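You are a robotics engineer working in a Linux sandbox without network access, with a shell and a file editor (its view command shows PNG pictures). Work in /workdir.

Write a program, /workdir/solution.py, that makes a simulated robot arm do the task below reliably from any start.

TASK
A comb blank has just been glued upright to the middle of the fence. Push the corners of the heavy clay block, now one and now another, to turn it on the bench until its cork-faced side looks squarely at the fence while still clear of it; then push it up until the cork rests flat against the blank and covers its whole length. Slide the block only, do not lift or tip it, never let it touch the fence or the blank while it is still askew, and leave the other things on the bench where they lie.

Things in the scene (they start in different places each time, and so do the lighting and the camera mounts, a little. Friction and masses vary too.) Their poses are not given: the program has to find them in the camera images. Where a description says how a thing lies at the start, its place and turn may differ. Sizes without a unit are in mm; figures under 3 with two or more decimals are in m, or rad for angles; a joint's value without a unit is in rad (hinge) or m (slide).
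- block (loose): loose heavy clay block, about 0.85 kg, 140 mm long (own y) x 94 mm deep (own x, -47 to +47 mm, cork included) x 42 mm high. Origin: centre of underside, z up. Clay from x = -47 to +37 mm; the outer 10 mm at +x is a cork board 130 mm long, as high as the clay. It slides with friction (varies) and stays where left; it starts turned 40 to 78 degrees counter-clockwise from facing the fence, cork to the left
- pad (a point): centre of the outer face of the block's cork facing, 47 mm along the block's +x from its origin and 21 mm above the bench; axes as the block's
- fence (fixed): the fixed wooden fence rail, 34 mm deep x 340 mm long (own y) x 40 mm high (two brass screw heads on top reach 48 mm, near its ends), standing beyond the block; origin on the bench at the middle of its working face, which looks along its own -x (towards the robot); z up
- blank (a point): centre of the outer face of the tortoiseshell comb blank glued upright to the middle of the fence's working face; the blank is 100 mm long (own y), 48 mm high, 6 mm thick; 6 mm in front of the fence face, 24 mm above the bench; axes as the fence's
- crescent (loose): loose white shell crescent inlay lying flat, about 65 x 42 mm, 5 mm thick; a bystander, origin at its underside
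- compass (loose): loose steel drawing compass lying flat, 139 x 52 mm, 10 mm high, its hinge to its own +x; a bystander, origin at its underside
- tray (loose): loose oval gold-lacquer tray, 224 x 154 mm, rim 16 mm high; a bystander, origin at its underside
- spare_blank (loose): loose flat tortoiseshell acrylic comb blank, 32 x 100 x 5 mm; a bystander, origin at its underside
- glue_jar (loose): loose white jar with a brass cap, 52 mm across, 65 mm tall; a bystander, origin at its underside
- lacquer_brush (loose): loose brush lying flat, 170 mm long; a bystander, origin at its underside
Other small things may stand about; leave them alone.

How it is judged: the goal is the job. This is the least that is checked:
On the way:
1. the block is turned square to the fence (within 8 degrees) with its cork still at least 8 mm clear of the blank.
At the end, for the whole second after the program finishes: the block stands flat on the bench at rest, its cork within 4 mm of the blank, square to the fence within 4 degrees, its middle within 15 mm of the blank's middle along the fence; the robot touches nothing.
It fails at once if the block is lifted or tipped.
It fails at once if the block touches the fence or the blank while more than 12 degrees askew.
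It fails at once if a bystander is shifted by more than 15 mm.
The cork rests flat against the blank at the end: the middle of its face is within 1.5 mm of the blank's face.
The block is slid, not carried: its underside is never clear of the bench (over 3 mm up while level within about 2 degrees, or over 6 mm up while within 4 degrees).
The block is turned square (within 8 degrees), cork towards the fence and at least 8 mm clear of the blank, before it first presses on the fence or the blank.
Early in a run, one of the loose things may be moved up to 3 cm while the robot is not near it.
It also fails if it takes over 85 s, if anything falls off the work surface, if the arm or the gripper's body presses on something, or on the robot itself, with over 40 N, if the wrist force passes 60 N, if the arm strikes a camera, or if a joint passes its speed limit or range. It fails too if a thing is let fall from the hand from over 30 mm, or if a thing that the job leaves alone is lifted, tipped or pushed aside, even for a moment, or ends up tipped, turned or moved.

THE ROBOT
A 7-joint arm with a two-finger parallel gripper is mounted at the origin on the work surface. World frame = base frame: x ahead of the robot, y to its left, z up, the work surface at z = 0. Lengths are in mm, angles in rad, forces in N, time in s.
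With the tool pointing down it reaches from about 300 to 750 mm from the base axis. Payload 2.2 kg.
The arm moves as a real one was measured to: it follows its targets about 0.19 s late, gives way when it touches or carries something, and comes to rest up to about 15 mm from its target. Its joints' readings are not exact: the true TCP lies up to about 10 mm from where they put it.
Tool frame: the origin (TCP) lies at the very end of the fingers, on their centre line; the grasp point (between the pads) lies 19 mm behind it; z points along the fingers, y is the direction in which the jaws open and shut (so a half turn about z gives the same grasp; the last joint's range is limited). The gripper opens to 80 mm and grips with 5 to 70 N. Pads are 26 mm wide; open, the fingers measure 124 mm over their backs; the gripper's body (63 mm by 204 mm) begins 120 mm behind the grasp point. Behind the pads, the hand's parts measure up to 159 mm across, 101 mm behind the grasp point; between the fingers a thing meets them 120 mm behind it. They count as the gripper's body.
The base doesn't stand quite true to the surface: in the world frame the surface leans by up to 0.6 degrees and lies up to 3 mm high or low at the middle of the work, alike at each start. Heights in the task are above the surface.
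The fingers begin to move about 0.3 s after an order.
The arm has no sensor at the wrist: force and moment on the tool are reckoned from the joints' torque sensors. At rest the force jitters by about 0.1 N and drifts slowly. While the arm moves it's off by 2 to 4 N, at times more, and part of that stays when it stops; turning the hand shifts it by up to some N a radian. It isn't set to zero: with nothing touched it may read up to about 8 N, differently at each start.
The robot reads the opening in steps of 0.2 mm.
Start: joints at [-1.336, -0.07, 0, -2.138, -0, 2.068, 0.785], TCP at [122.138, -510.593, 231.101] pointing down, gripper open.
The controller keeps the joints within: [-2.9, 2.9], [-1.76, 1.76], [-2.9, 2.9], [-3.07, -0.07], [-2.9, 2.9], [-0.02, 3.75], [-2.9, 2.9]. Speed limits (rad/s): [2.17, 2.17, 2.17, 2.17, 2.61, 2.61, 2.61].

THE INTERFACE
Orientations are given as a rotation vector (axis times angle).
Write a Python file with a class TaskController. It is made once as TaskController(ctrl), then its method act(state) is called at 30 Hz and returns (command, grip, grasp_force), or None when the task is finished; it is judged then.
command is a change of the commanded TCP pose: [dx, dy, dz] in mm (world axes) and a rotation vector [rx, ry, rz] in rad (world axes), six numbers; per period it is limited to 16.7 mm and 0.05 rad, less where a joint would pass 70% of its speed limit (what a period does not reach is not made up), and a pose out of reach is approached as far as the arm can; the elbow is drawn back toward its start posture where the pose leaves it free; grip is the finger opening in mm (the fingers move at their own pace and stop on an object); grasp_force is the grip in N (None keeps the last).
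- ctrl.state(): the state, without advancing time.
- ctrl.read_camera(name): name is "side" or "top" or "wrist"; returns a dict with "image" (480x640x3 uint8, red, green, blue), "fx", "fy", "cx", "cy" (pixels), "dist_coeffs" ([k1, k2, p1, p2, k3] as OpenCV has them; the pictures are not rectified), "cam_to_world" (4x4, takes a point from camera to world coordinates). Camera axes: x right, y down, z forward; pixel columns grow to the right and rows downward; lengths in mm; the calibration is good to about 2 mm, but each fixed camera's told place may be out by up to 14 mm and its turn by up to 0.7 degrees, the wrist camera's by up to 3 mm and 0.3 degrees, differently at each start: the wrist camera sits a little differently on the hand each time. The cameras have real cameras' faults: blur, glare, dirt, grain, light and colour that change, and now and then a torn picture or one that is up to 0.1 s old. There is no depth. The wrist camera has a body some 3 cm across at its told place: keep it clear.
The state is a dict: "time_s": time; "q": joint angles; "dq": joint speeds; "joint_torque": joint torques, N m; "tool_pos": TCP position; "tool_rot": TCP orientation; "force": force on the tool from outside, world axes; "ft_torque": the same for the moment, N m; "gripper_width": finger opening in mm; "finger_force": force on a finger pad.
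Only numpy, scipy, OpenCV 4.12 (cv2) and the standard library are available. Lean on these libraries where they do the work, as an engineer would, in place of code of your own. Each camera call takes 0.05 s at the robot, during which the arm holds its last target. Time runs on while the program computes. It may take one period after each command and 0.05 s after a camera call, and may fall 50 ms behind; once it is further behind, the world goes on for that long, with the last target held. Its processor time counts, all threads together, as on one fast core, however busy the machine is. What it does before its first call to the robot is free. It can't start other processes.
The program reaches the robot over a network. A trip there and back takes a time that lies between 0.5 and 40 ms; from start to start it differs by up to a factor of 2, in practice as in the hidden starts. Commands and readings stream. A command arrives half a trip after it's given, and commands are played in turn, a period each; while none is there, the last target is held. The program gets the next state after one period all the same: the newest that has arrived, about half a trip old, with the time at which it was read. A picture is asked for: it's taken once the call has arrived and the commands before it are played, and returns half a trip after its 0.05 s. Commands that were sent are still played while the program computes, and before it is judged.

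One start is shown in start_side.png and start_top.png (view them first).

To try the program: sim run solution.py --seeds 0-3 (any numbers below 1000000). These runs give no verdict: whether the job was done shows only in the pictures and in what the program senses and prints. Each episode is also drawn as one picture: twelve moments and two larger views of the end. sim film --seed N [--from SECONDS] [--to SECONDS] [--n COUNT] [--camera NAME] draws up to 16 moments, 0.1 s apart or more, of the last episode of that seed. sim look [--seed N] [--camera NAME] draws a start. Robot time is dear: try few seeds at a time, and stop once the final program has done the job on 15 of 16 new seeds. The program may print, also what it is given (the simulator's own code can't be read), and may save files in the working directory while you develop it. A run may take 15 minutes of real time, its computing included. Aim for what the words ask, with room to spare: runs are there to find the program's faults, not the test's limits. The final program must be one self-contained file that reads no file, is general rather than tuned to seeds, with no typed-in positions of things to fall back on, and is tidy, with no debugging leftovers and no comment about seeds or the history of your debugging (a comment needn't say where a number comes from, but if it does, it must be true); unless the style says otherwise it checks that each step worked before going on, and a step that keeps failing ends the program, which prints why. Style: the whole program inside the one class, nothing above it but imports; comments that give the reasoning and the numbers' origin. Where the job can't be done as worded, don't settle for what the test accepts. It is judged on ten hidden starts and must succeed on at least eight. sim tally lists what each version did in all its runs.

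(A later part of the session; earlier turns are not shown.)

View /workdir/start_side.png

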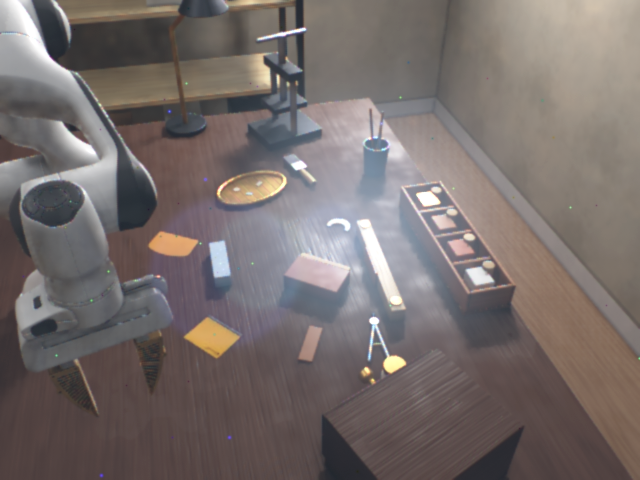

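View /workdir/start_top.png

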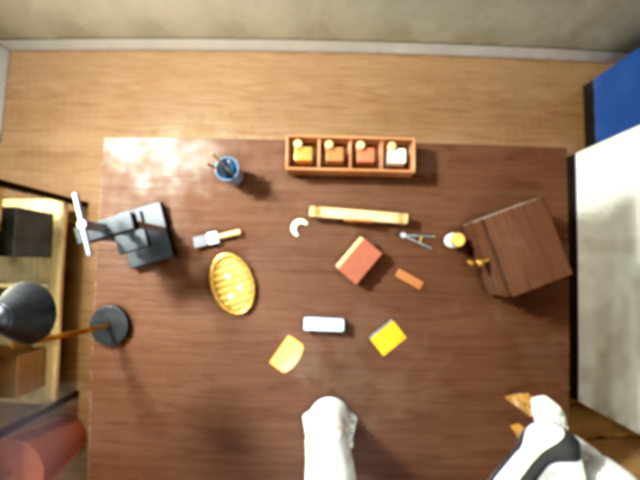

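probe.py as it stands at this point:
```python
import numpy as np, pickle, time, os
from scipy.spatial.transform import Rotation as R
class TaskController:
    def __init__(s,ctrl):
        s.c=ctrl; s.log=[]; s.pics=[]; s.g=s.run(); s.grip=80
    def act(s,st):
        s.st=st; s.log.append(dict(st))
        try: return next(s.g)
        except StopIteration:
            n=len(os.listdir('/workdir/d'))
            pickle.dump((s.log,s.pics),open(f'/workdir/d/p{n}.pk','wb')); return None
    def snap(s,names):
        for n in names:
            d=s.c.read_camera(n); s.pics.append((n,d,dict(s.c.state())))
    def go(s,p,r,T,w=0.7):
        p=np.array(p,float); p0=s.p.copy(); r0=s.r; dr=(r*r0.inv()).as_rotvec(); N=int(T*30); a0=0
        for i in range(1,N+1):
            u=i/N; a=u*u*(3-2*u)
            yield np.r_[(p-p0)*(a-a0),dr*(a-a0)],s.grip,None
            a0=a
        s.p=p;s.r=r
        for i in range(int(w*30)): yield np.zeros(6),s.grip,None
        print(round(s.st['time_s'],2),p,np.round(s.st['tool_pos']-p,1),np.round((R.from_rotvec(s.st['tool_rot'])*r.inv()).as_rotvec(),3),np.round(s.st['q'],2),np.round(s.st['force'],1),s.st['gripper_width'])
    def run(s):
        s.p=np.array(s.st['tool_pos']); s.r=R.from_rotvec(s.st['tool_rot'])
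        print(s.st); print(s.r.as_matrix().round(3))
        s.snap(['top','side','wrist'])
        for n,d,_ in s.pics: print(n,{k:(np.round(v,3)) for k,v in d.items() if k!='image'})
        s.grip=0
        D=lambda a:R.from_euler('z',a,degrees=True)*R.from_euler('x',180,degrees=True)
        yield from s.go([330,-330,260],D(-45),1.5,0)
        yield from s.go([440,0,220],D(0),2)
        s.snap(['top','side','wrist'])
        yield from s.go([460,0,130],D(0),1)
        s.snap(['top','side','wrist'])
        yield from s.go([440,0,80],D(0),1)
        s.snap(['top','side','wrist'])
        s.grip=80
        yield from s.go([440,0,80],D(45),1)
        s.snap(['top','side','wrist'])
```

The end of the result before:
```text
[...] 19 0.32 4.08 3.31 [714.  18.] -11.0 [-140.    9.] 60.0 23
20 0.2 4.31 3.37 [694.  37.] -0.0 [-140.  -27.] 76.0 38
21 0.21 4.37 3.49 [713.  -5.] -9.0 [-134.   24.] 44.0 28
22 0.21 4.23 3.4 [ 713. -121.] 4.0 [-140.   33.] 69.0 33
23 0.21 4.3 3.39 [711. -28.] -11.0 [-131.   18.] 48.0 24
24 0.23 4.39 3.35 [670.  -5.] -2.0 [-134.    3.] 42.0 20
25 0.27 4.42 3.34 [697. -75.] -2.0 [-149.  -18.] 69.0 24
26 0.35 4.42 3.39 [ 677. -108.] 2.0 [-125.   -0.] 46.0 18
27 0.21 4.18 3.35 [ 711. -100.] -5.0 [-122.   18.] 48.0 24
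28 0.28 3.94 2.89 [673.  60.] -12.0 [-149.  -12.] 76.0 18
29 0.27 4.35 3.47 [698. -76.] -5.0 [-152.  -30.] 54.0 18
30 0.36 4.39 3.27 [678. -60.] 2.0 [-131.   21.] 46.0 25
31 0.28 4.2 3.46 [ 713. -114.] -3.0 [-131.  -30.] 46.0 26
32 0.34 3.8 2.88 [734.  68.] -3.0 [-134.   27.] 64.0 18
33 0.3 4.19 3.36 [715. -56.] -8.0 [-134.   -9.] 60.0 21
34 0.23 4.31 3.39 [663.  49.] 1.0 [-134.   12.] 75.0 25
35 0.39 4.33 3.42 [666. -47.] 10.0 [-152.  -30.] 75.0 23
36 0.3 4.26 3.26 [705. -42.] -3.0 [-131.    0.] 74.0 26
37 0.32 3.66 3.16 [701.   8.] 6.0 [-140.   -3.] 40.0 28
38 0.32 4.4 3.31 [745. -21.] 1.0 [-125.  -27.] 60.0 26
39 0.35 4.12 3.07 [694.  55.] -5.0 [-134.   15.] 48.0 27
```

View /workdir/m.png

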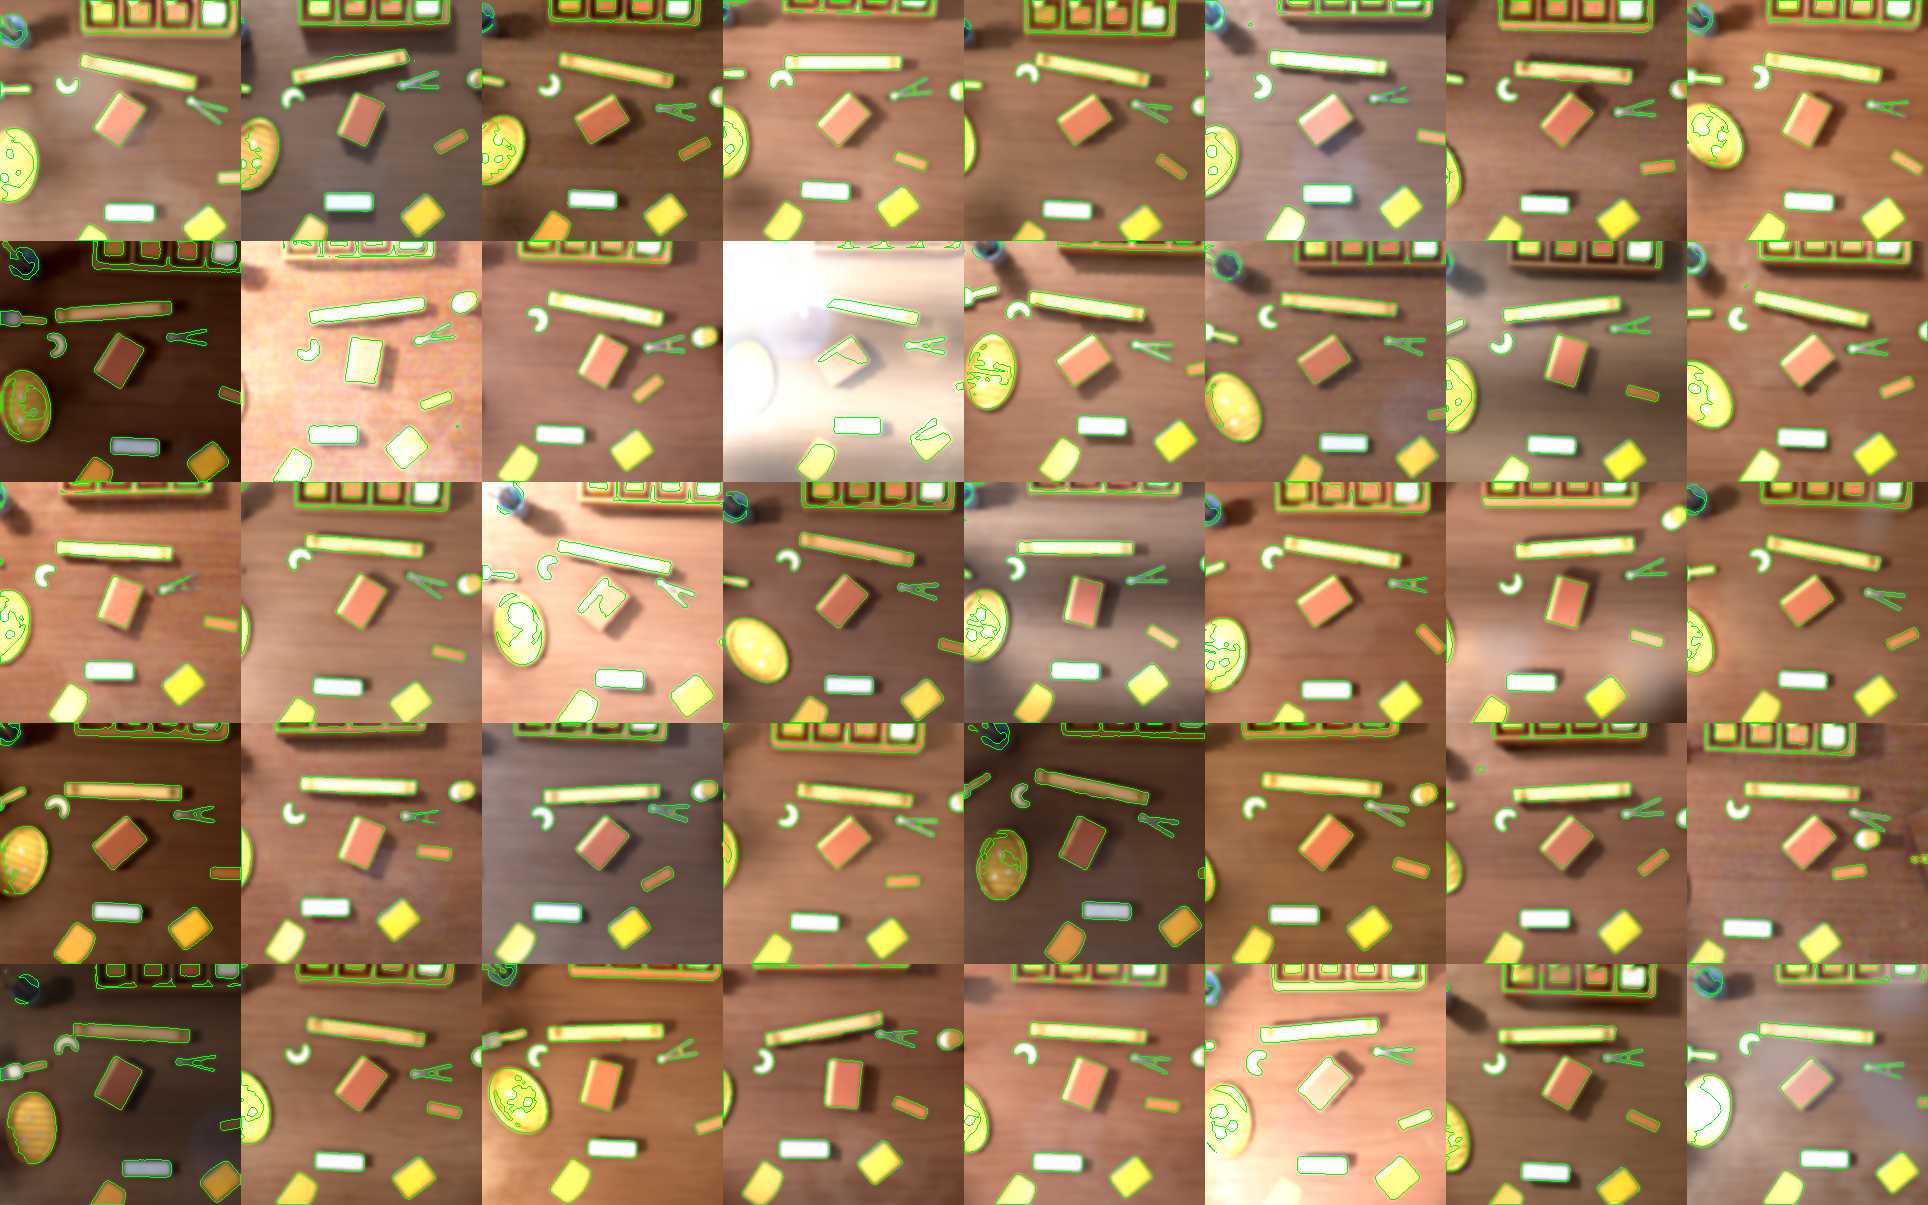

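```bash
cd /workdir; cat > solution.py <<'E'
import cv2
import numpy as np
from scipy.ndimage import map_coordinates
from scipy.optimize import least_squares
from scipy.spatial.transform import Rotation


class TaskController:
    """Turn the block by its corners, centre it, and press its cork on the blank."""

    class Failure(Exception):
        """A step that cannot be made to work; the message says why."""

    DT = 1 / 30
    LAG_STEPS = 7

    BLOCK = ((0, -47, -64, 64, -1), (0, 47, -60, 60, 1), (1, -70, -42, 32, -1),
             (1, 70, -42, 32, 1), (0, 37, -60, 60, -1))
    FENCE = ((0, 0, -165, -55, -1), (0, 0, 55, 165, -1), (0, 34, -165, 0, 1),
             (0, 34, 0, 165, 1), (1, -170, 4, 30, -1), (1, 170, 4, 30, 1))
    BLOCK_TOP, FENCE_TOP = 42.0, 40.0
    HOME_X = -53.0
    RIM = np.array([(x, y) for x in (-47, 0, 47) for y in (-70, -35, 0, 35, 70)
                    if x != 0 or abs(y) == 70], float)

    VIEW_Z, TRAVEL_Z, PUSH_Z = 190.0, 85.0, 18.0
    CAMERA_AHEAD = 67.0
    FINGER = 13.0
    STAND_OFF = 14.0

    CORNERS = np.array([(-47, 55, 0), (-32, -70, np.pi / 2), (23, 70, -np.pi / 2), (47, -50, np.pi)])
    GYRATION = 72.0
    MAP_RES, MAP_HALF = 3.0, 420.0

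    def __init__(self, ctrl):
        cv2.setNumThreads(1)
        self.ctrl = ctrl
        self.state = ctrl.state()
        self.sent_pos = np.array(self.state["tool_pos"], float)
        self.sent_rot = Rotation.from_rotvec(self.state["tool_rot"])
        axis = self.sent_rot.apply([1, 0, 0])
        self.ref = np.r_[self.sent_pos, np.arctan2(axis[1], axis[0])]
        self.history = [self.ref] * self.LAG_STEPS
        self.trim = np.zeros(6)
        self.opening = 0.0
        self.bench = 0.0
        self.fence = self.block = self.clearance = None
        self.rng = np.random.default_rng(0)
        self.steps = self.job()

    def act(self, state):
        self.state = state
        try:
            return next(self.steps, None)
        except self.Failure as why:
            print(f"Stopped at {state['time_s']:.1f} s: {why}")
            return None

    # ---------------------------------------------------------------- the job

    def job(self):
        self.survey()
        yield from self.measure_fence()
        yield from self.measure_block()
        while True:
            x, y, skew = self.block
            gap = self.HOME_X - x
            if self.state["time_s"] > 76:
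                raise self.Failure("out of time")
            if abs(skew) > np.radians(5):
                yield from self.turn_block()
            elif abs(y) > 5 + 0.15 * max(gap - 20, 0):
                yield from self.centre_block()
            elif gap > 22:
                yield from self.advance_block()
            else:
                yield from self.press_block()
                yield from self.measure_block()
                return
            yield from self.measure_block()

    def turn_block(self):
        contact, pivot, angle = self.plan_turn()
        start = self.block
        def hand(u):
            block = self.swing(start, pivot, angle * u)
            return self.compose(self.compose(block, contact), [-self.FINGER, 0, 0])
        yield from self.push(hand, 0.0)
        self.block = self.swing(start, pivot, angle)

    def centre_block(self):
        side = np.sign(self.block[1])
        yield from self.slide([0, 70 * side, -side * np.pi / 2], 42.0, [self.block[0], 0, 0])

    def advance_block(self):
        yield from self.slide([-47, 0, 0], 80.0, [self.HOME_X - 14, 0, 0])

    def slide(self, contact, opening, goal):
        start = np.r_[self.block[:2], 0]
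        lead = 50 * abs(self.block[2])
        def hand(u):
            return self.compose(self.compose(start + u * (goal - start), contact), [-self.FINGER, 0, 0])
        yield from self.push(hand, opening, lead)
        self.block = np.array(goal, float)

    def press_block(self):
        x, y, skew = self.block
        hand = np.array([x - 47 - self.FINGER, y, 0])
        flip = yield from self.set_down(hand, hand, 80.0, 50 * abs(skew))
        ahead = np.r_[np.cos(self.fence[2]), np.sin(self.fence[2]), 0]
        rest = np.array(self.state["force"])
        limit = self.HOME_X - 47 - self.FINGER + 25
        self.felt = 0
        for at in np.arange(hand[0] - self.STAND_OFF - 50 * abs(skew), limit, 15 * self.DT):
            yield self.command(self.tool_pose([at, y, 0], self.PUSH_Z, flip), free=ahead)
            if (rest - self.state["force"]) @ ahead > 18:
                break
        yield from self.hold(0.3, free=ahead)
        yield from self.lift_off(np.array([hand[0] + self.HOME_X - x, y, 0]), flip, free=ahead)
        self.block = np.array([self.HOME_X, y, 0])

    # ---------------------------------------------------------------- planning

    def plan_turn(self):
        best = (np.inf, None)
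        skew = self.block[2]
        for count in (1, 2, 3, 4):
            n = 150 if count == 1 else 2500
            pose = np.tile(self.block, (n, 1))
            shares = self.rng.dirichlet(np.full(count, 3.0), n)
            cost = np.full(n, 10.0 * count)
            for k in range(count):
                contact = self.CORNERS[self.rng.integers(4, size=n)]
                lean = np.radians(self.rng.uniform(-5, 18, n))
                mirror = np.sign(skew)
                contact = contact * [1, mirror, mirror]
                heading = contact[:, 2] + mirror * lean
                force = np.c_[np.cos(heading), np.sin(heading)]
                arm = contact[:, 0] * force[:, 1] - contact[:, 1] * force[:, 0]
                pivot = np.c_[-force[:, 1], force[:, 0]] * (self.GYRATION ** 2 / arm)[:, None]
                angle = -skew * shares[:, k]
                cost += 0.04 * np.maximum(np.degrees(abs(angle)) - (20 if k == count - 1 else 30), 0) ** 2
                if k == 0:
                    first = contact, pivot, angle
                for u in (0.0, 0.5, 1.0):
                    now = self.swing(pose, pivot, angle * u)
                    cost += self.hand_cost(self.compose(now, contact), 22)
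                    if u > 0:
                        cost += self.block_cost(now)
                pose = now
            gap = self.HOME_X - pose[:, 0]
            cost += 0.6 * abs(pose[:, 1]) + 0.05 * gap + 0.5 * np.maximum(35 - gap, 0)
            cost += self.hand_cost(self.compose(pose, [-47, 0, 0]), 55)
            i = np.argmin(cost)
            if cost[i] < best[0]:
                best = cost[i], tuple(a[i] for a in first)
        self.cost = best[0]
        return best[1]

    def room(self, points):
        """Distances from points (fence frame) to the bystanders and to the fence with its blank."""
        cell = (points + self.MAP_HALF) / self.MAP_RES
        things = map_coordinates(self.clearance, [cell[..., 1], cell[..., 0]], order=0, mode="nearest")
        return things.min(-1), -6 - points[..., 0].max(-1)

    def block_cost(self, poses):
        things, fence = self.room(self.place(poses[:, None], self.RIM))
        return 0.03 * np.maximum(48 - things, 0) ** 2 + 0.3 * np.maximum(26 - fence, 0) ** 2

    def hand_cost(self, contacts, half_width):
        back = -2 * self.FINGER - self.STAND_OFF
        outline = np.array([(x, y) for x in (0, back) for y in (-half_width, 0, half_width)])
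        things, fence = self.room(self.place(contacts[:, None], outline))
        return 0.03 * np.maximum(25 - things, 0) ** 2 + 0.3 * np.maximum(16 - fence, 0) ** 2

    # ---------------------------------------------------------------- plane geometry

    @staticmethod
    def place(pose, point):
        pose, point = np.asarray(pose, float), np.asarray(point, float)
        c, s = np.cos(pose[..., 2]), np.sin(pose[..., 2])
        x, y = point[..., 0], point[..., 1]
        return np.stack([pose[..., 0] + c * x - s * y, pose[..., 1] + s * x + c * y], -1)

    def compose(self, outer, inner):
        outer, inner = np.asarray(outer, float), np.asarray(inner, float)
        return np.concatenate([self.place(outer, inner), outer[..., 2:] + inner[..., 2:]], -1)

    def relative(self, outer, pose):
        return self.compose([0, 0, -outer[2]], pose - [outer[0], outer[1], 0])

    def swing(self, pose, pivot, angle):
        turned = np.concatenate([pivot, np.asarray(angle)[..., None]], -1)
        return self.compose(self.compose(pose, turned), -turned * [1, 1, 0])

    # ---------------------------------------------------------------- motion

    def command(self, ref, free=None):
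        due = self.history.pop(0)
        self.history.append(ref)
        down = lambda yaw: Rotation.from_euler("xz", [np.pi, yaw])
        error = np.r_[due[:3] - self.state["tool_pos"],
                      (down(due[3]) * Rotation.from_rotvec(self.state["tool_rot"]).inv()).as_rotvec()]
        if free is not None:
            error[:3] -= free * (error[:3] @ free)
            error[3:5] = 0
        speed = np.linalg.norm((ref - due) * [1, 1, 1, 200]) / (self.LAG_STEPS * self.DT)
        gain = 2.2 / (1 + (speed / 100) ** 2)
        bound = np.array([25, 25, 25, 0.08, 0.08, 0.08])
        self.trim = np.clip(self.trim + gain * self.DT * error, -bound, bound)
        move = ref[:3] + self.trim[:3] - self.sent_pos
        spin = (Rotation.from_rotvec(self.trim[3:]) * down(ref[3]) * self.sent_rot.inv()).as_rotvec()
        move /= max(1, np.linalg.norm(move) / 16)
        spin /= max(1, np.linalg.norm(spin) / 0.048)
        self.sent_pos = self.sent_pos + move
        self.sent_rot = Rotation.from_rotvec(spin) * self.sent_rot
        self.ref = ref
        return np.r_[move, spin], self.opening, 20.0

    def hold(self, seconds, free=None):
        for _ in range(round(seconds / self.DT)):
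            yield self.command(self.ref, free)

    def follow(self, path, seconds, free=None):
        for u in np.linspace(0, 1, round(seconds / self.DT) + 1)[1:]:
            yield self.command(path(u * u * (3 - 2 * u)), free)

    def move(self, goal, free=None):
        start = self.ref
        way = goal - start
        length = np.linalg.norm(way[:3])
        seconds = max(0.3, length / 300, np.sqrt(length / 160), abs(way[3]) / 0.95)
        yield from self.follow(lambda u: start + u * way, seconds, free)

    def settle(self, tolerance):
        yield from self.hold(0.3)
        for _ in range(45):
            if (np.linalg.norm(self.ref[:3] - self.state["tool_pos"]) < tolerance
                    and np.abs(self.state["dq"]).max() < 0.04):
                return
            yield self.command(self.ref)

    def tool_pose(self, hand, height, flip=0.0):
        x, y, yaw = self.compose(self.fence, hand)
        return np.array([x, y, self.bench + height, yaw + flip])

    def set_down(self, first, last, opening, lead):
        self.opening = opening
        ends = np.array([self.tool_pose(first, 0), self.tool_pose(last, 0)])
        wrist = np.pi / 4 + np.arctan2(ends[:, 1], ends[:, 0]) - ends[:, 3]
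        flip = min((f for f in np.pi * np.arange(-2, 3) if np.abs(wrist - f).max() < 2.6),
                   key=lambda f: abs(ends[0, 3] + f - self.ref[3]))
        entry = self.compose(first, [-self.STAND_OFF - lead, 0, 0])
        yield from self.move(self.tool_pose(entry, self.TRAVEL_Z, flip))
        yield from self.settle(3.5)
        for _ in range(60):
            if abs(self.state["gripper_width"] - opening) < 3:
                break
            yield self.command(self.ref)
        else:
            raise self.Failure("the fingers do not reach their opening")
        yield from self.move(self.tool_pose(entry, self.PUSH_Z, flip))
        yield from self.hold(0.2)
        return flip

    def lift_off(self, hand, flip, free=None):
        clear = self.compose(hand, [-self.STAND_OFF, 0, 0])
        yield from self.move(self.tool_pose(clear, self.PUSH_Z, flip), free)
        yield from self.hold(0.1, free)
        yield from self.move(self.tool_pose(clear, self.TRAVEL_Z, flip))

    def push(self, hand, opening, lead=0.0):
        flip = yield from self.set_down(hand(0), hand(1), opening, lead)
        touch = self.tool_pose(hand(0), self.PUSH_Z, flip)
        start = self.ref
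        yield from self.follow(lambda u: start + u * (touch - start), 0.5)
        length = np.linalg.norm((hand(1) - hand(0))[:2])
        yield from self.follow(lambda u: self.tool_pose(hand(u), self.PUSH_Z, flip), 0.5 + length / 55)
        yield from self.hold(0.5)
        yield from self.lift_off(hand(1), flip)

    # ---------------------------------------------------------------- seeing

    def survey(self):
        picture = self.ctrl.read_camera("top")
        _, block = self.search(picture, self.BLOCK, self.BLOCK_TOP, np.array([525.0, 0]), 225,
                               np.radians(np.arange(16, 104, 3)), 2.5)
        _, self.fence = self.search(picture, self.FENCE, self.FENCE_TOP, block[:2], 55,
                                    block[2] - np.radians(np.arange(30, 89, 1.5)), 3.0, ahead=140)
        self.block = self.relative(self.fence, block)
        view, grid = self.plan_view(picture, self.fence, self.MAP_HALF, self.MAP_RES, 10)
        view = cv2.GaussianBlur(view, (0, 0), 1.0)
        excess = view - cv2.medianBlur(view.astype(np.uint8), 61)
        things = excess.max(2) > max(18, 5 * np.median(abs(excess.mean(2))))
        on_block = self.place([0, 0, -self.block[2]], grid - self.block[:2])
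        things &= (abs(on_block) > [47 + 16, 70 + 16]).any(2)
        things &= (grid[..., 0] < -20) | (abs(grid[..., 1]) > 185)
        self.clearance = self.MAP_RES * cv2.distanceTransform((~things).astype(np.uint8), cv2.DIST_L2, 5)

    def look_down_on(self, point):
        yield from self.move(self.tool_pose([point[0] - self.CAMERA_AHEAD, point[1], 0], self.VIEW_Z))
        yield from self.settle(10)

    def measure_fence(self):
        yield from self.look_down_on([10, 0])
        self.fence, top = yield from self.measure(self.FENCE, self.FENCE_TOP, self.fence, 36, 6)
        self.fence_top = top

    def measure_block(self):
        yield from self.look_down_on(self.block)
        pose, top = yield from self.measure(self.BLOCK, self.BLOCK_TOP, self.compose(self.fence, self.block), 45, 24)
        self.block = self.relative(self.fence, pose)
        self.block_top = top

    def measure(self, edges, height, guess, reach, degrees):
        fits = []
        for _ in range(2):
            picture = self.ctrl.read_camera("wrist")
            score, pose = self.search(picture, edges, self.bench + height, guess[:2], reach,
                                      guess[2] + np.radians(np.arange(-degrees, degrees + 1, 1.5)), 1.5)
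            fits.append(self.refine(picture, edges, np.r_[pose, self.bench + height]))
            yield from self.hold(0.1)
        fit = np.mean([f[0] for f in fits], 0)
        return fit[:3], fit[3]

    @staticmethod
    def project(picture, points, z):
        to_world = np.asarray(picture["cam_to_world"])
        flat = points.reshape(-1, 2)
        p = (np.c_[flat, np.full(len(flat), z)] - to_world[:3, 3]) @ to_world[:3, :3]
        x, y = p[:, 0] / p[:, 2], p[:, 1] / p[:, 2]
        k1, k2, p1, p2, k3 = picture["dist_coeffs"]
        r = np.minimum(x * x + y * y, 1.6)
        radial = 1 + r * (k1 + r * (k2 + r * k3))
        u = picture["fx"] * (x * radial + 2 * p1 * x * y + p2 * (r + 2 * x * x)) + picture["cx"]
        v = picture["fy"] * (y * radial + 2 * p2 * x * y + p1 * (r + 2 * y * y)) + picture["cy"]
        return np.stack([u, v], -1).reshape(points.shape)

    def sample(self, picture, points, z):
        image = cv2.GaussianBlur(picture["image"].astype(np.float32), (0, 0), 0.8)
        pixels = self.project(picture, points, z).astype(np.float32)
        return cv2.remap(image, pixels, None, cv2.INTER_LINEAR, borderMode=cv2.BORDER_REPLICATE)

    def plan_view(self, picture, frame, half, res, z):
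        ticks = np.arange(-int(half / res), int(half / res) + 1) * res
        grid = np.stack(np.meshgrid(ticks, ticks), -1)
        return self.sample(picture, self.place(frame, grid), z), grid

    def search(self, picture, edges, z, centre, reach, yaws, res, ahead=0):
        size = ahead + max(np.hypot(at, max(-lo, hi)) for _, at, lo, hi, _ in edges)
        view, _ = self.plan_view(picture, np.r_[centre, 0], 1.2 * (reach + size) + 4 * res, res, z)
        n, m = len(view) // 2, int(reach / res)
        ones = np.ones(3, np.float32)
        best = (-np.inf, None)
        for yaw in yaws:
            turned = cv2.warpAffine(view, cv2.getRotationMatrix2D((n, n), np.degrees(yaw), 1),
                                    view.shape[:2], borderMode=cv2.BORDER_REPLICATE)
            score = 0
            for axis, at, lo, hi, outward in edges:
                k = int((hi - lo) / res / 2)
                i = n + round((at + ahead * (1 - axis)) / res)
                j = n + round(((lo + hi) / 2 + ahead * axis) / res)
                image = turned.swapaxes(0, 1) if axis else turned
                strip = image[j - m - k:j + m + k + 1, i - m - 1:i + m + 2]
                mean = cv2.blur(np.ascontiguousarray(strip), (1, 2 * k + 1))[k:-k]
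                step = (mean[:, 2:] - mean[:, :-2]) / 2
                if edges is self.FENCE:
                    strength = np.maximum(-outward * (step @ ones), 0)
                else:
                    strength = np.sqrt((step * step) @ ones)
                score = score + np.log1p(strength.T if axis else strength) / len(edges)
            _, top, _, (u, v) = cv2.minMaxLoc(score)
            if top > best[0]:
                best = top, self.compose([*centre, yaw], [ahead + (u - m) * res, (v - m) * res, 0])
        return best

    def refine(self, picture, edges, fit):
        points, normals = [], []
        for axis, at, lo, hi, outward in edges:
            for along in np.linspace(lo + 3, hi - 3, max(4, (hi - lo) // 8)):
                points.append((along, at) if axis else (at, along))
                normals.append((0, outward) if axis else (outward, 0))
        points, normals = np.array(points, float), np.array(normals, float)
        tangents = normals[:, ::-1]
        eye = np.asarray(picture["cam_to_world"])[:3, 3]
        for width in (4.5, 2.5):
            offsets = np.arange(-width, width + 0.01, 0.25)
            probe = points[:, None] + offsets[:, None] * normals[:, None]
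            band = probe[:, None] + np.arange(-3, 4)[:, None, None] * tangents[:, None, None]
            world = self.place(fit[:3], band).reshape(len(points), -1, 2)
            profile = self.sample(picture, world, fit[3]).reshape(*band.shape[:3], 3).mean(1)
            step = np.linalg.norm(profile[:, 4:] - profile[:, :-4], axis=2)
            peak = step.argmax(1)
            found = (peak > 0) & (peak < step.shape[1] - 1) & (step.max(1) > 3)
            seen = self.place(fit[:3], points + offsets[peak + 2, None] * normals)
            rays = (seen - eye[:2]) / (eye[2] - fit[3])

            def misfit(p):
                local = self.place([0, 0, -p[2]], eye[:2] + rays * (eye[2] - p[3]) - p[:2])
                return ((local - points) * normals).sum(1)

            fit = least_squares(lambda p: np.r_[misfit(p)[found], (p[3] - fit[3]) / 50], fit,
                                loss="cauchy", f_scale=0.5, x_scale=[1, 1, 0.01, 3]).x
        self.dbg = (points, normals, misfit(fit), found, seen)
        return fit, np.mean(found & (abs(misfit(fit)) < 1))
E
cat > wrap.py <<'E'

import pickle, os, time
_Base = TaskController
class _Ctrl:
    def __init__(s,c,o): s.c=c; s.o=o
    def state(s): return s.c.state()
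    def read_camera(s,n):
        d=s.c.read_camera(n); s.o.pics.append(dict(name=n,pic=d,t=s.o.state['time_s'],fits=[])); return d
class TaskController(_Base):
    def __init__(s,c):
        s.pics=[];s.log=[];s.ev=[]
        np.set_printoptions(precision=1,suppress=True,linewidth=200)
        super().__init__(_Ctrl(c,s))
    def f(s,p): return np.r_[p[:2],np.degrees(p[2]),p[3:]]
    def act(s,st):
        r=super().act(st)
        s.log.append(dict(st,ref=s.ref,trim=s.trim))
        if r is None:
            n=len(os.listdir('/workdir/d')); fn=f'/workdir/d/r{n:03d}_{os.getpid()}.pk'
            pickle.dump(dict(log=s.log,pics=s.pics,ev=s.ev,fence=s.fence,clear=s.clearance,bench=s.bench),open(fn,'wb')); print(fn)
        return r
    def refine(s,pic,edges,fit,*a):
        r=super().refine(pic,edges,fit,*a); s.pics[-1]['fits'].append((edges is s.FENCE,fit,r)); return r
    def measure_fence(s):
        o=s.fence
        yield from super().measure_fence()
        print(f"{s.state['time_s']:.1f} fence",s.f(o),'->',s.f(s.fence),'bench',round(s.bench,1),[(round(p['fits'][0][2][0][3],1),round(p['fits'][0][2][1],2)) for p in s.pics[-2:] if p['fits']])
    def measure_block(s):
        o=s.block; n=len(s.pics)
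        yield from super().measure_block()
        s.ev.append(('see',s.state['time_s'],o,s.block))
        print(f"{s.state['time_s']:.1f} block",s.f(o),'->',s.f(s.block),[(float(round(p['fits'][0][2][0][3],1)),float(round(p['fits'][0][2][1],2))) for p in s.pics[n:] if p['fits']])
    def plan_turn(s):
        r=super().plan_turn(); s.ev.append(('turn',s.state['time_s'],s.block,r))
        print('   turn',s.f(r[0]),r[1],round(np.degrees(r[2]),1),round(getattr(s,'cost',0)))
        return r
    def centre_block(s):
        print('   centre'); yield from super().centre_block()
    def advance_block(s):
        print('   advance'); yield from super().advance_block()
    def press_block(s):
        print('   press'); s.ev.append(('press',s.state['time_s'],s.block,None)); return (yield from super().press_block())
E
cat solution.py wrap.py > dev.py; sim run dev.py --seeds 0-1
```

```text
seed 0: ran (50.19 s, 0.12 s of it while the program computed)
  peaks (forces smoothed over 0.04 s; joint_speed as a share of its limit): {'wrist_N': 8.58, 'joint_speed': 0.51}
  printed:
    4.9 fence [730.7  11.8 -11. ] -> [724.1  -2.  -10.3] bench 0.0 [(np.float64(35.9), np.float64(1.0)), (np.float64(35.9), np.float64(1.0))]
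    7.4 block [-128.   24.   66.] -> [-130.6   30.3   67.2] [(35.9, 0.81), (35.9, 0.81)]
       turn [ 47. -50. 180.] [-20.1  84.8] -35.6 30
    17.5 block [-155.   -17.1   31.6] -> [-154.5   -2.    21.4] [(37.5, 0.77), (36.9, 0.77)]
       turn [-47.  55.   0.] [  -8.2 -101.3] -21.4 14
    25.3 block [-117.1    1.9    0. ] -> [-122.8   -0.9   -7. ] [(36.9, 0.77), (36.8, 0.77)]
       turn [-47. -55.  -0.] [ -8.9 101.8] 7.0 13
    32.3 block [-110.3   -0.6    0. ] -> [-111.2    0.7    3.2] [(36.8, 0.62), (37.3, 0.77)]
       advance
    39.8 block [-67.   0.   0.] -> [-65.7  -3.1  -0.3] [(36.8, 0.53), (36.2, 0.73)]
       press
    48.9 block [-53.   -3.1   0. ] -> [-53.9  -3.8   0.2] [(36.6, 0.72), (36.5, 0.73)]
    /workdir/d/r002_4797.pk
seed 1: ran (41.47 s, 0.16 s of it while the program computed)
  peaks (forces smoothed over 0.04 s; joint_speed as a share of its limit): {'wrist_N': 8.51, 'joint_speed': 0.6}
  printed:
    4.8 fence [702.5  36.5  10. ] -> [716.7   9.5  11.1] bench 0.0 [(np.float64(34.4), np.float64(0.97)), (np.float64(34.5), np.float64(1.0))]
    6.8 block [-143.   -6.   57.] -> [-146.2    2.4   55.6] [(30.8, 0.81), (30.8, 0.88)]
       turn [-47.  55.   0.] [ 17.1 -79.7] -33.6 23
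    14.9 block [-116.5   38.9   22. ] -> [-121.4   23.3   13.7] [(29.9, 1.0), (30.0, 1.0)]
       turn [ 23.  70. -90.] [-116.6  -35.8] -13.7 15
    23.6 block [-109.6   -3.4    0. ] -> [-117.1   -1.3   -2. ] [(28.4, 0.89), (27.4, 0.86)]
       advance
    31.1 block [-67.   0.   0.] -> [-65.7   3.   -0.1] [(30.8, 0.88), (30.5, 0.89)]
       press
    40.2 block [-53.   3.   0.] -> [-52.7   3.3   0.3] [(33.5, 0.72), (33.5, 0.72)]
    /workdir/d/r001_4798.pk
seed 0 drawn, picture: /workdir/pics/film_3_0.png
seed 1 drawn, picture: /workdir/pics/film_3_1.png
2 run
```

View /workdir/pics/film_3_0.png

```bash
cd /workdir; cat > show.py <<'E'
import sys,pickle,cv2,numpy as np
from solution import TaskController as T
v=T.__new__(T); tiles=[]
for fn in sys.argv[1:]:
    D=pickle.load(open(fn,'rb')); last=-9
    for p in D['pics']:
        if p['name']!='wrist' or not p['fits'] or p['t']-last<1.5: continue
        last=p['t']; isf,_,r=p['fits'][0]; fit=r[0]; im=p['pic']['image'][...,::-1].copy()
        for ax,at,lo,hi,o in (T.FENCE if isf else T.BLOCK):
            q=np.array([[at,a] for a in np.linspace(lo,hi,8)],float); q=q[:,::-1] if ax else q
            for u in v.project(p['pic'],v.place(fit[:3],q),fit[3]): cv2.circle(im,tuple(int(round(a)) for a in u),1,(255,0,0),-1)
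        tiles.append(im[:330])
while len(tiles)%3: tiles.append(tiles[0]*0)
cv2.imwrite('m.png',np.vstack([np.hstack(tiles[i:i+3]) for i in range(0,len(tiles),3)]))
E
python3 show.py d/r002* d/r001*
```

View /workdir/m.png

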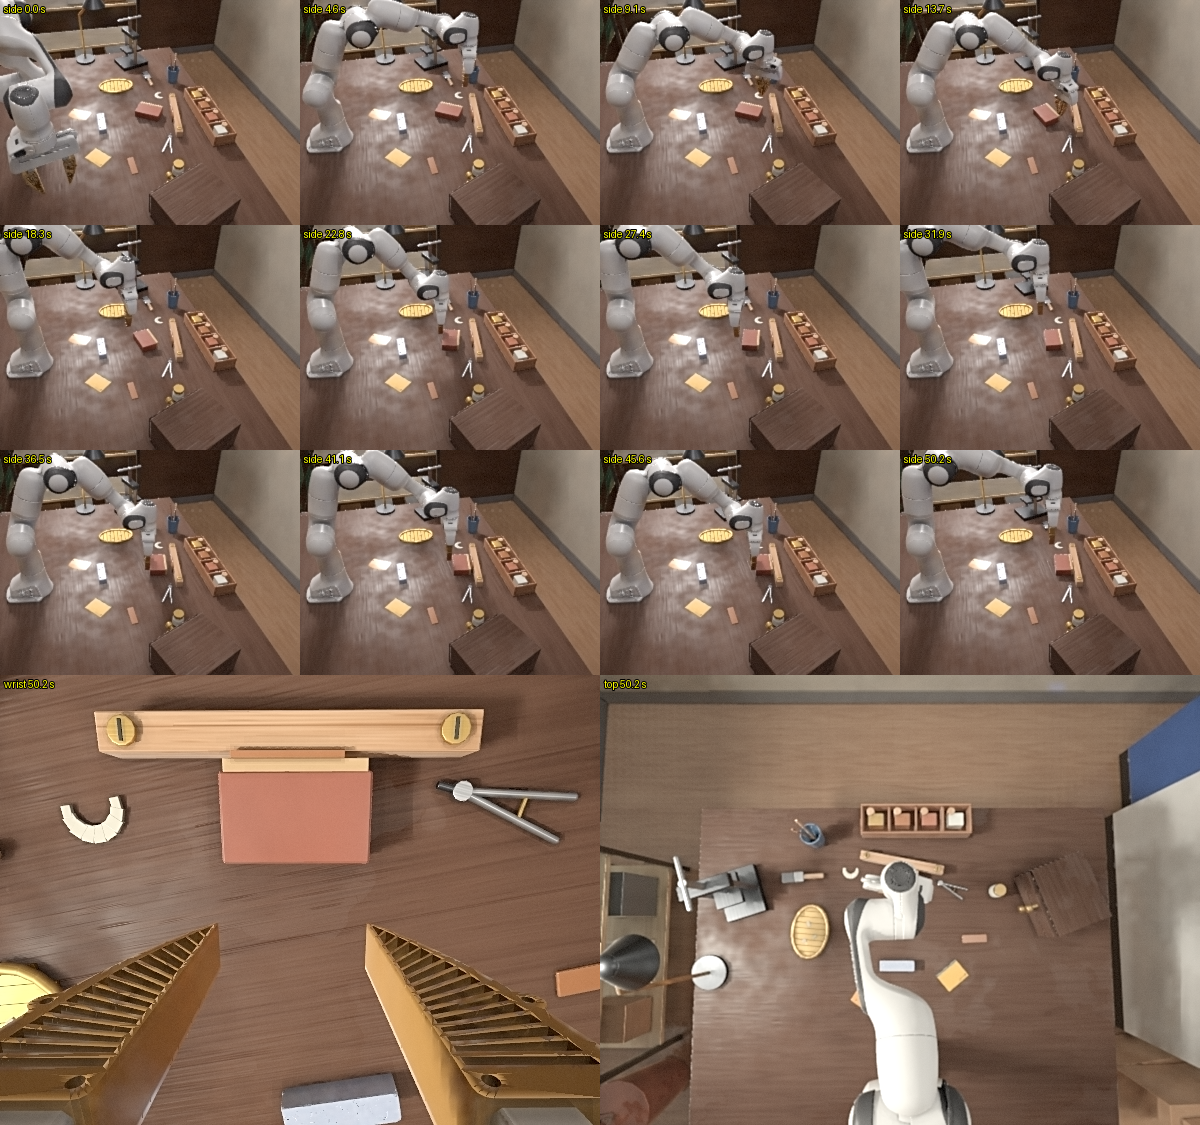

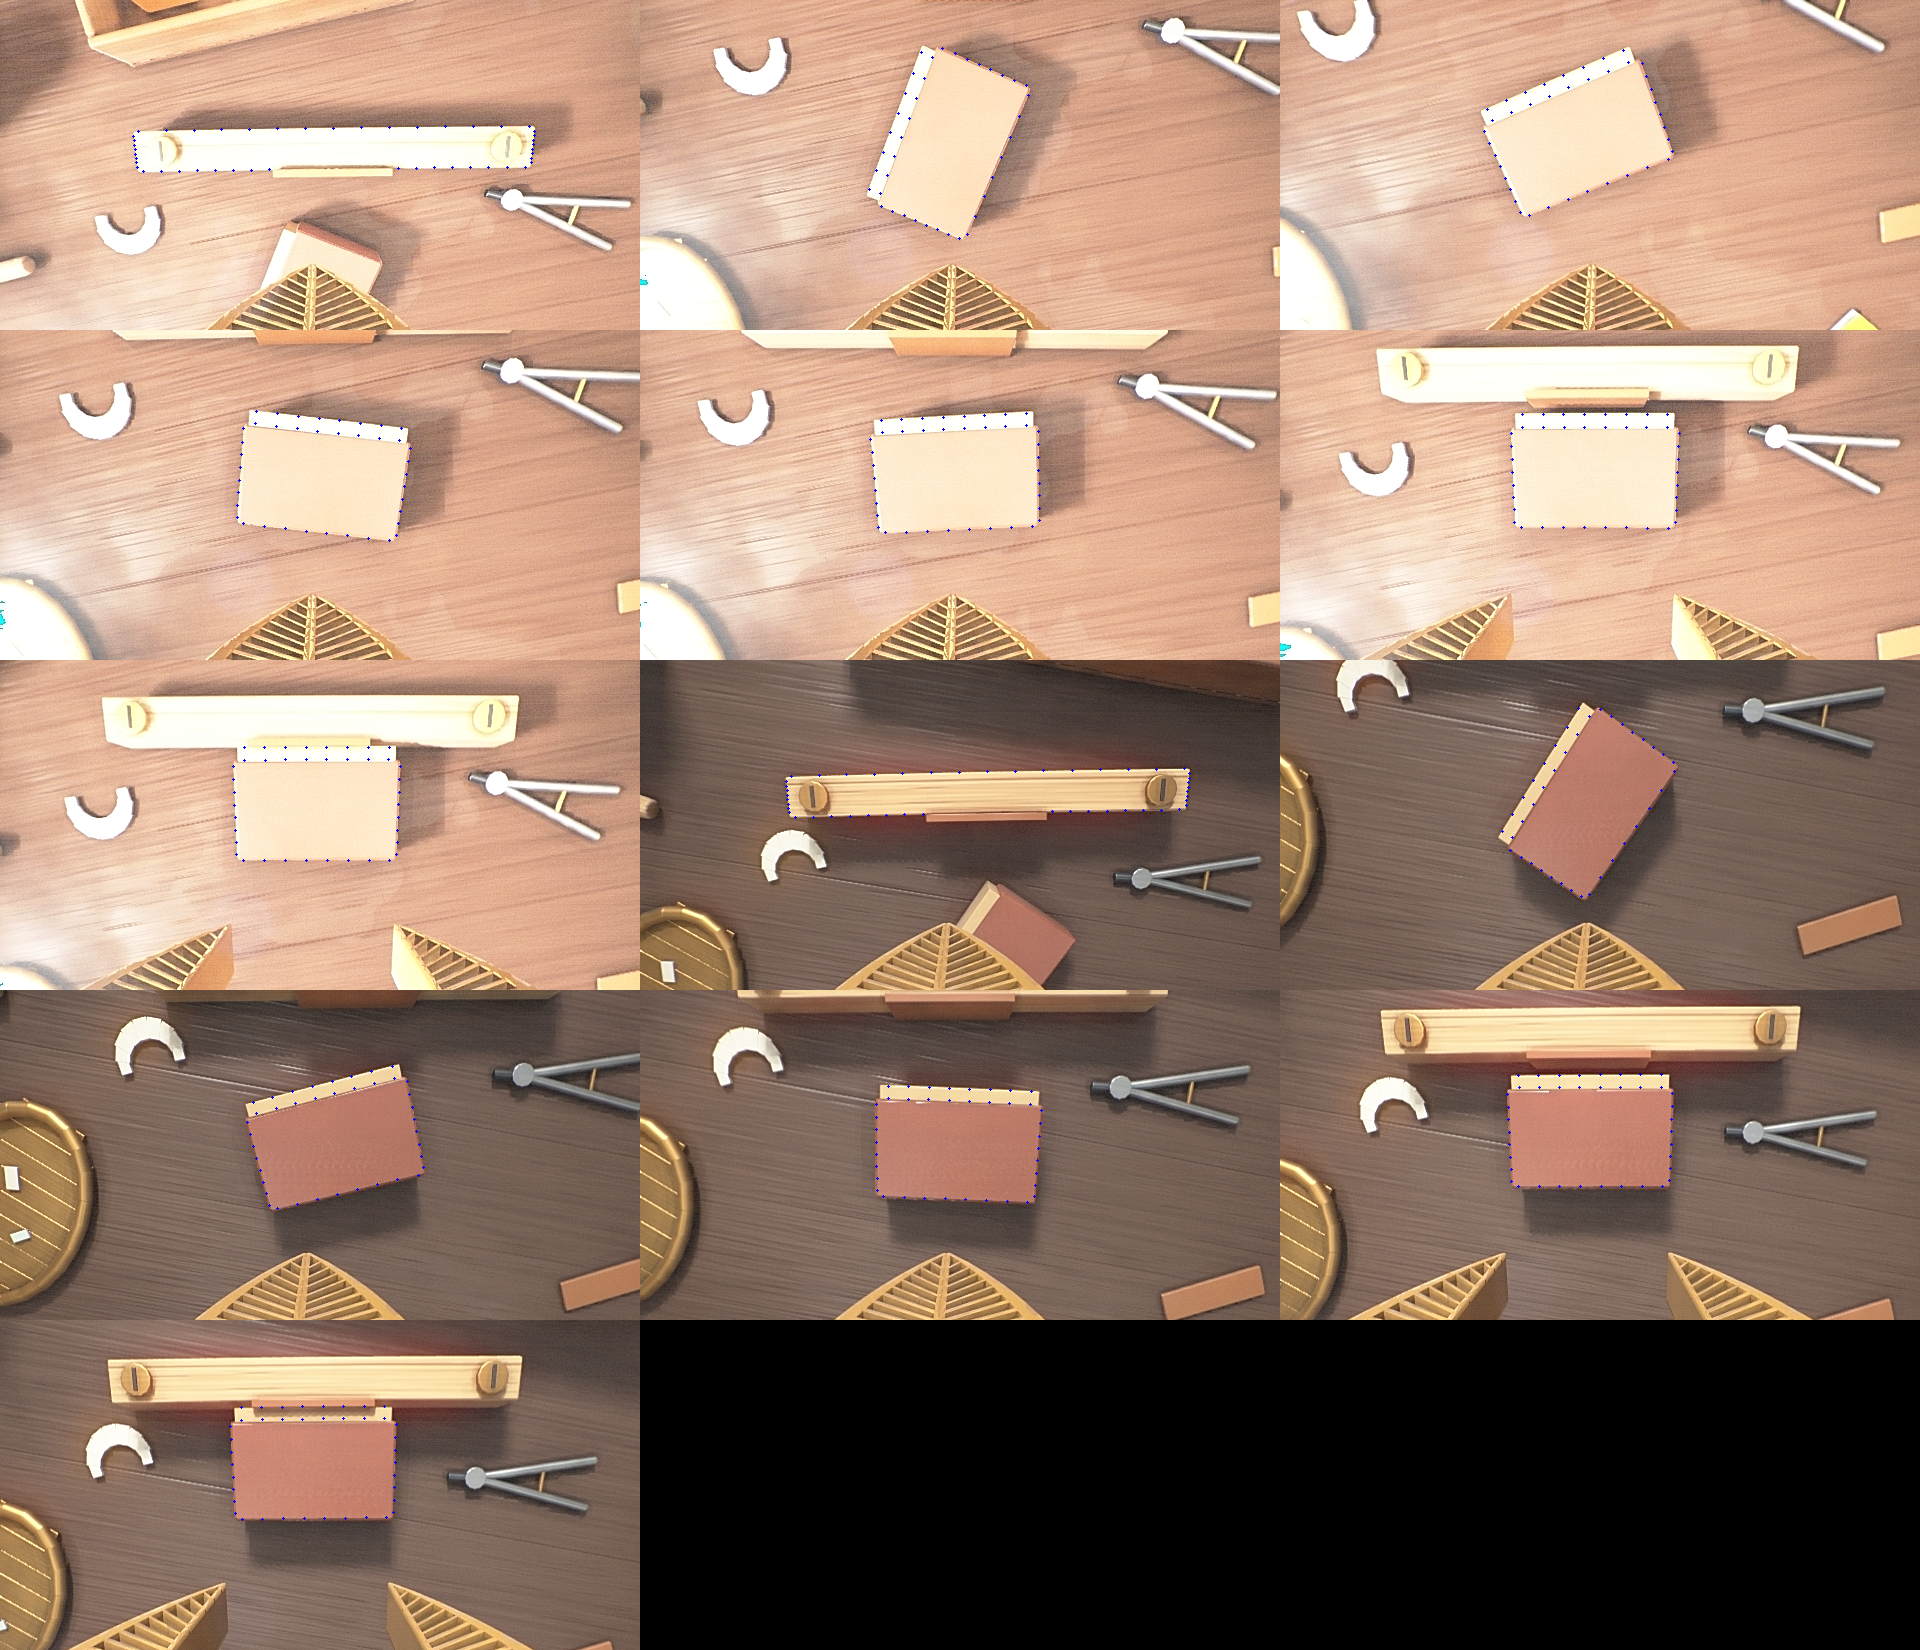

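```bash
cd /workdir; cat > plot.py <<'E'
import sys,pickle,numpy as np,cv2
from scipy.spatial.transform import Rotation as R
np.set_printoptions(precision=1,suppress=True,linewidth=200)
rows=[]
for fn in sys.argv[1:]:
    D=pickle.load(open(fn,'rb'));L=D['log'];f=D['fence'];Q=R.from_euler('z',-f[2])
    t=np.array([l['time_s'] for l in L]);ref=np.array([l['ref'] for l in L]);p=np.array([l['tool_pos'] for l in L])
    rr=np.vstack([ref[:1]]*7+[ref[:-7]]);e=Q.apply(p-rr[:,:3]);F=Q.apply(np.array([l['force'] for l in L]))
    er=np.degrees((R.from_rotvec([l['tool_rot'] for l in L])*R.from_euler('xz',np.c_[np.full(len(t),np.pi),rr[:,3]]).inv()).as_rotvec())
    for dat,sc in ((np.c_[e,ref[:,2]/10],5),(er,25),(F,6)):
        im=np.full((220,1900,3),255,np.uint8)
        for k in range(-100,101,25): cv2.line(im,(0,110-k),(1900,110-k),(220,220,220) if k else (0,0,0))
        for s in range(0,90,5): cv2.putText(im,str(s),(int(s*1900/t[-1]),215),0,.4,(0,0,0))
        cv2.putText(im,f'grid {25/sc:.1f}',(0,12),0,.5,(0,0,0))
        for j,c in zip(range(dat.shape[1]),((0,0,255),(0,160,0),(255,0,0),(120,120,120))): cv2.polylines(im,[np.c_[t*1900/t[-1],110-dat[:,j]*sc].astype(np.int32)],0,c)
        rows.append(im)
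cv2.imwrite('m2.png',np.vstack(rows))
E
python3 plot.py d/r002* d/r001*
```

View /workdir/m2.png

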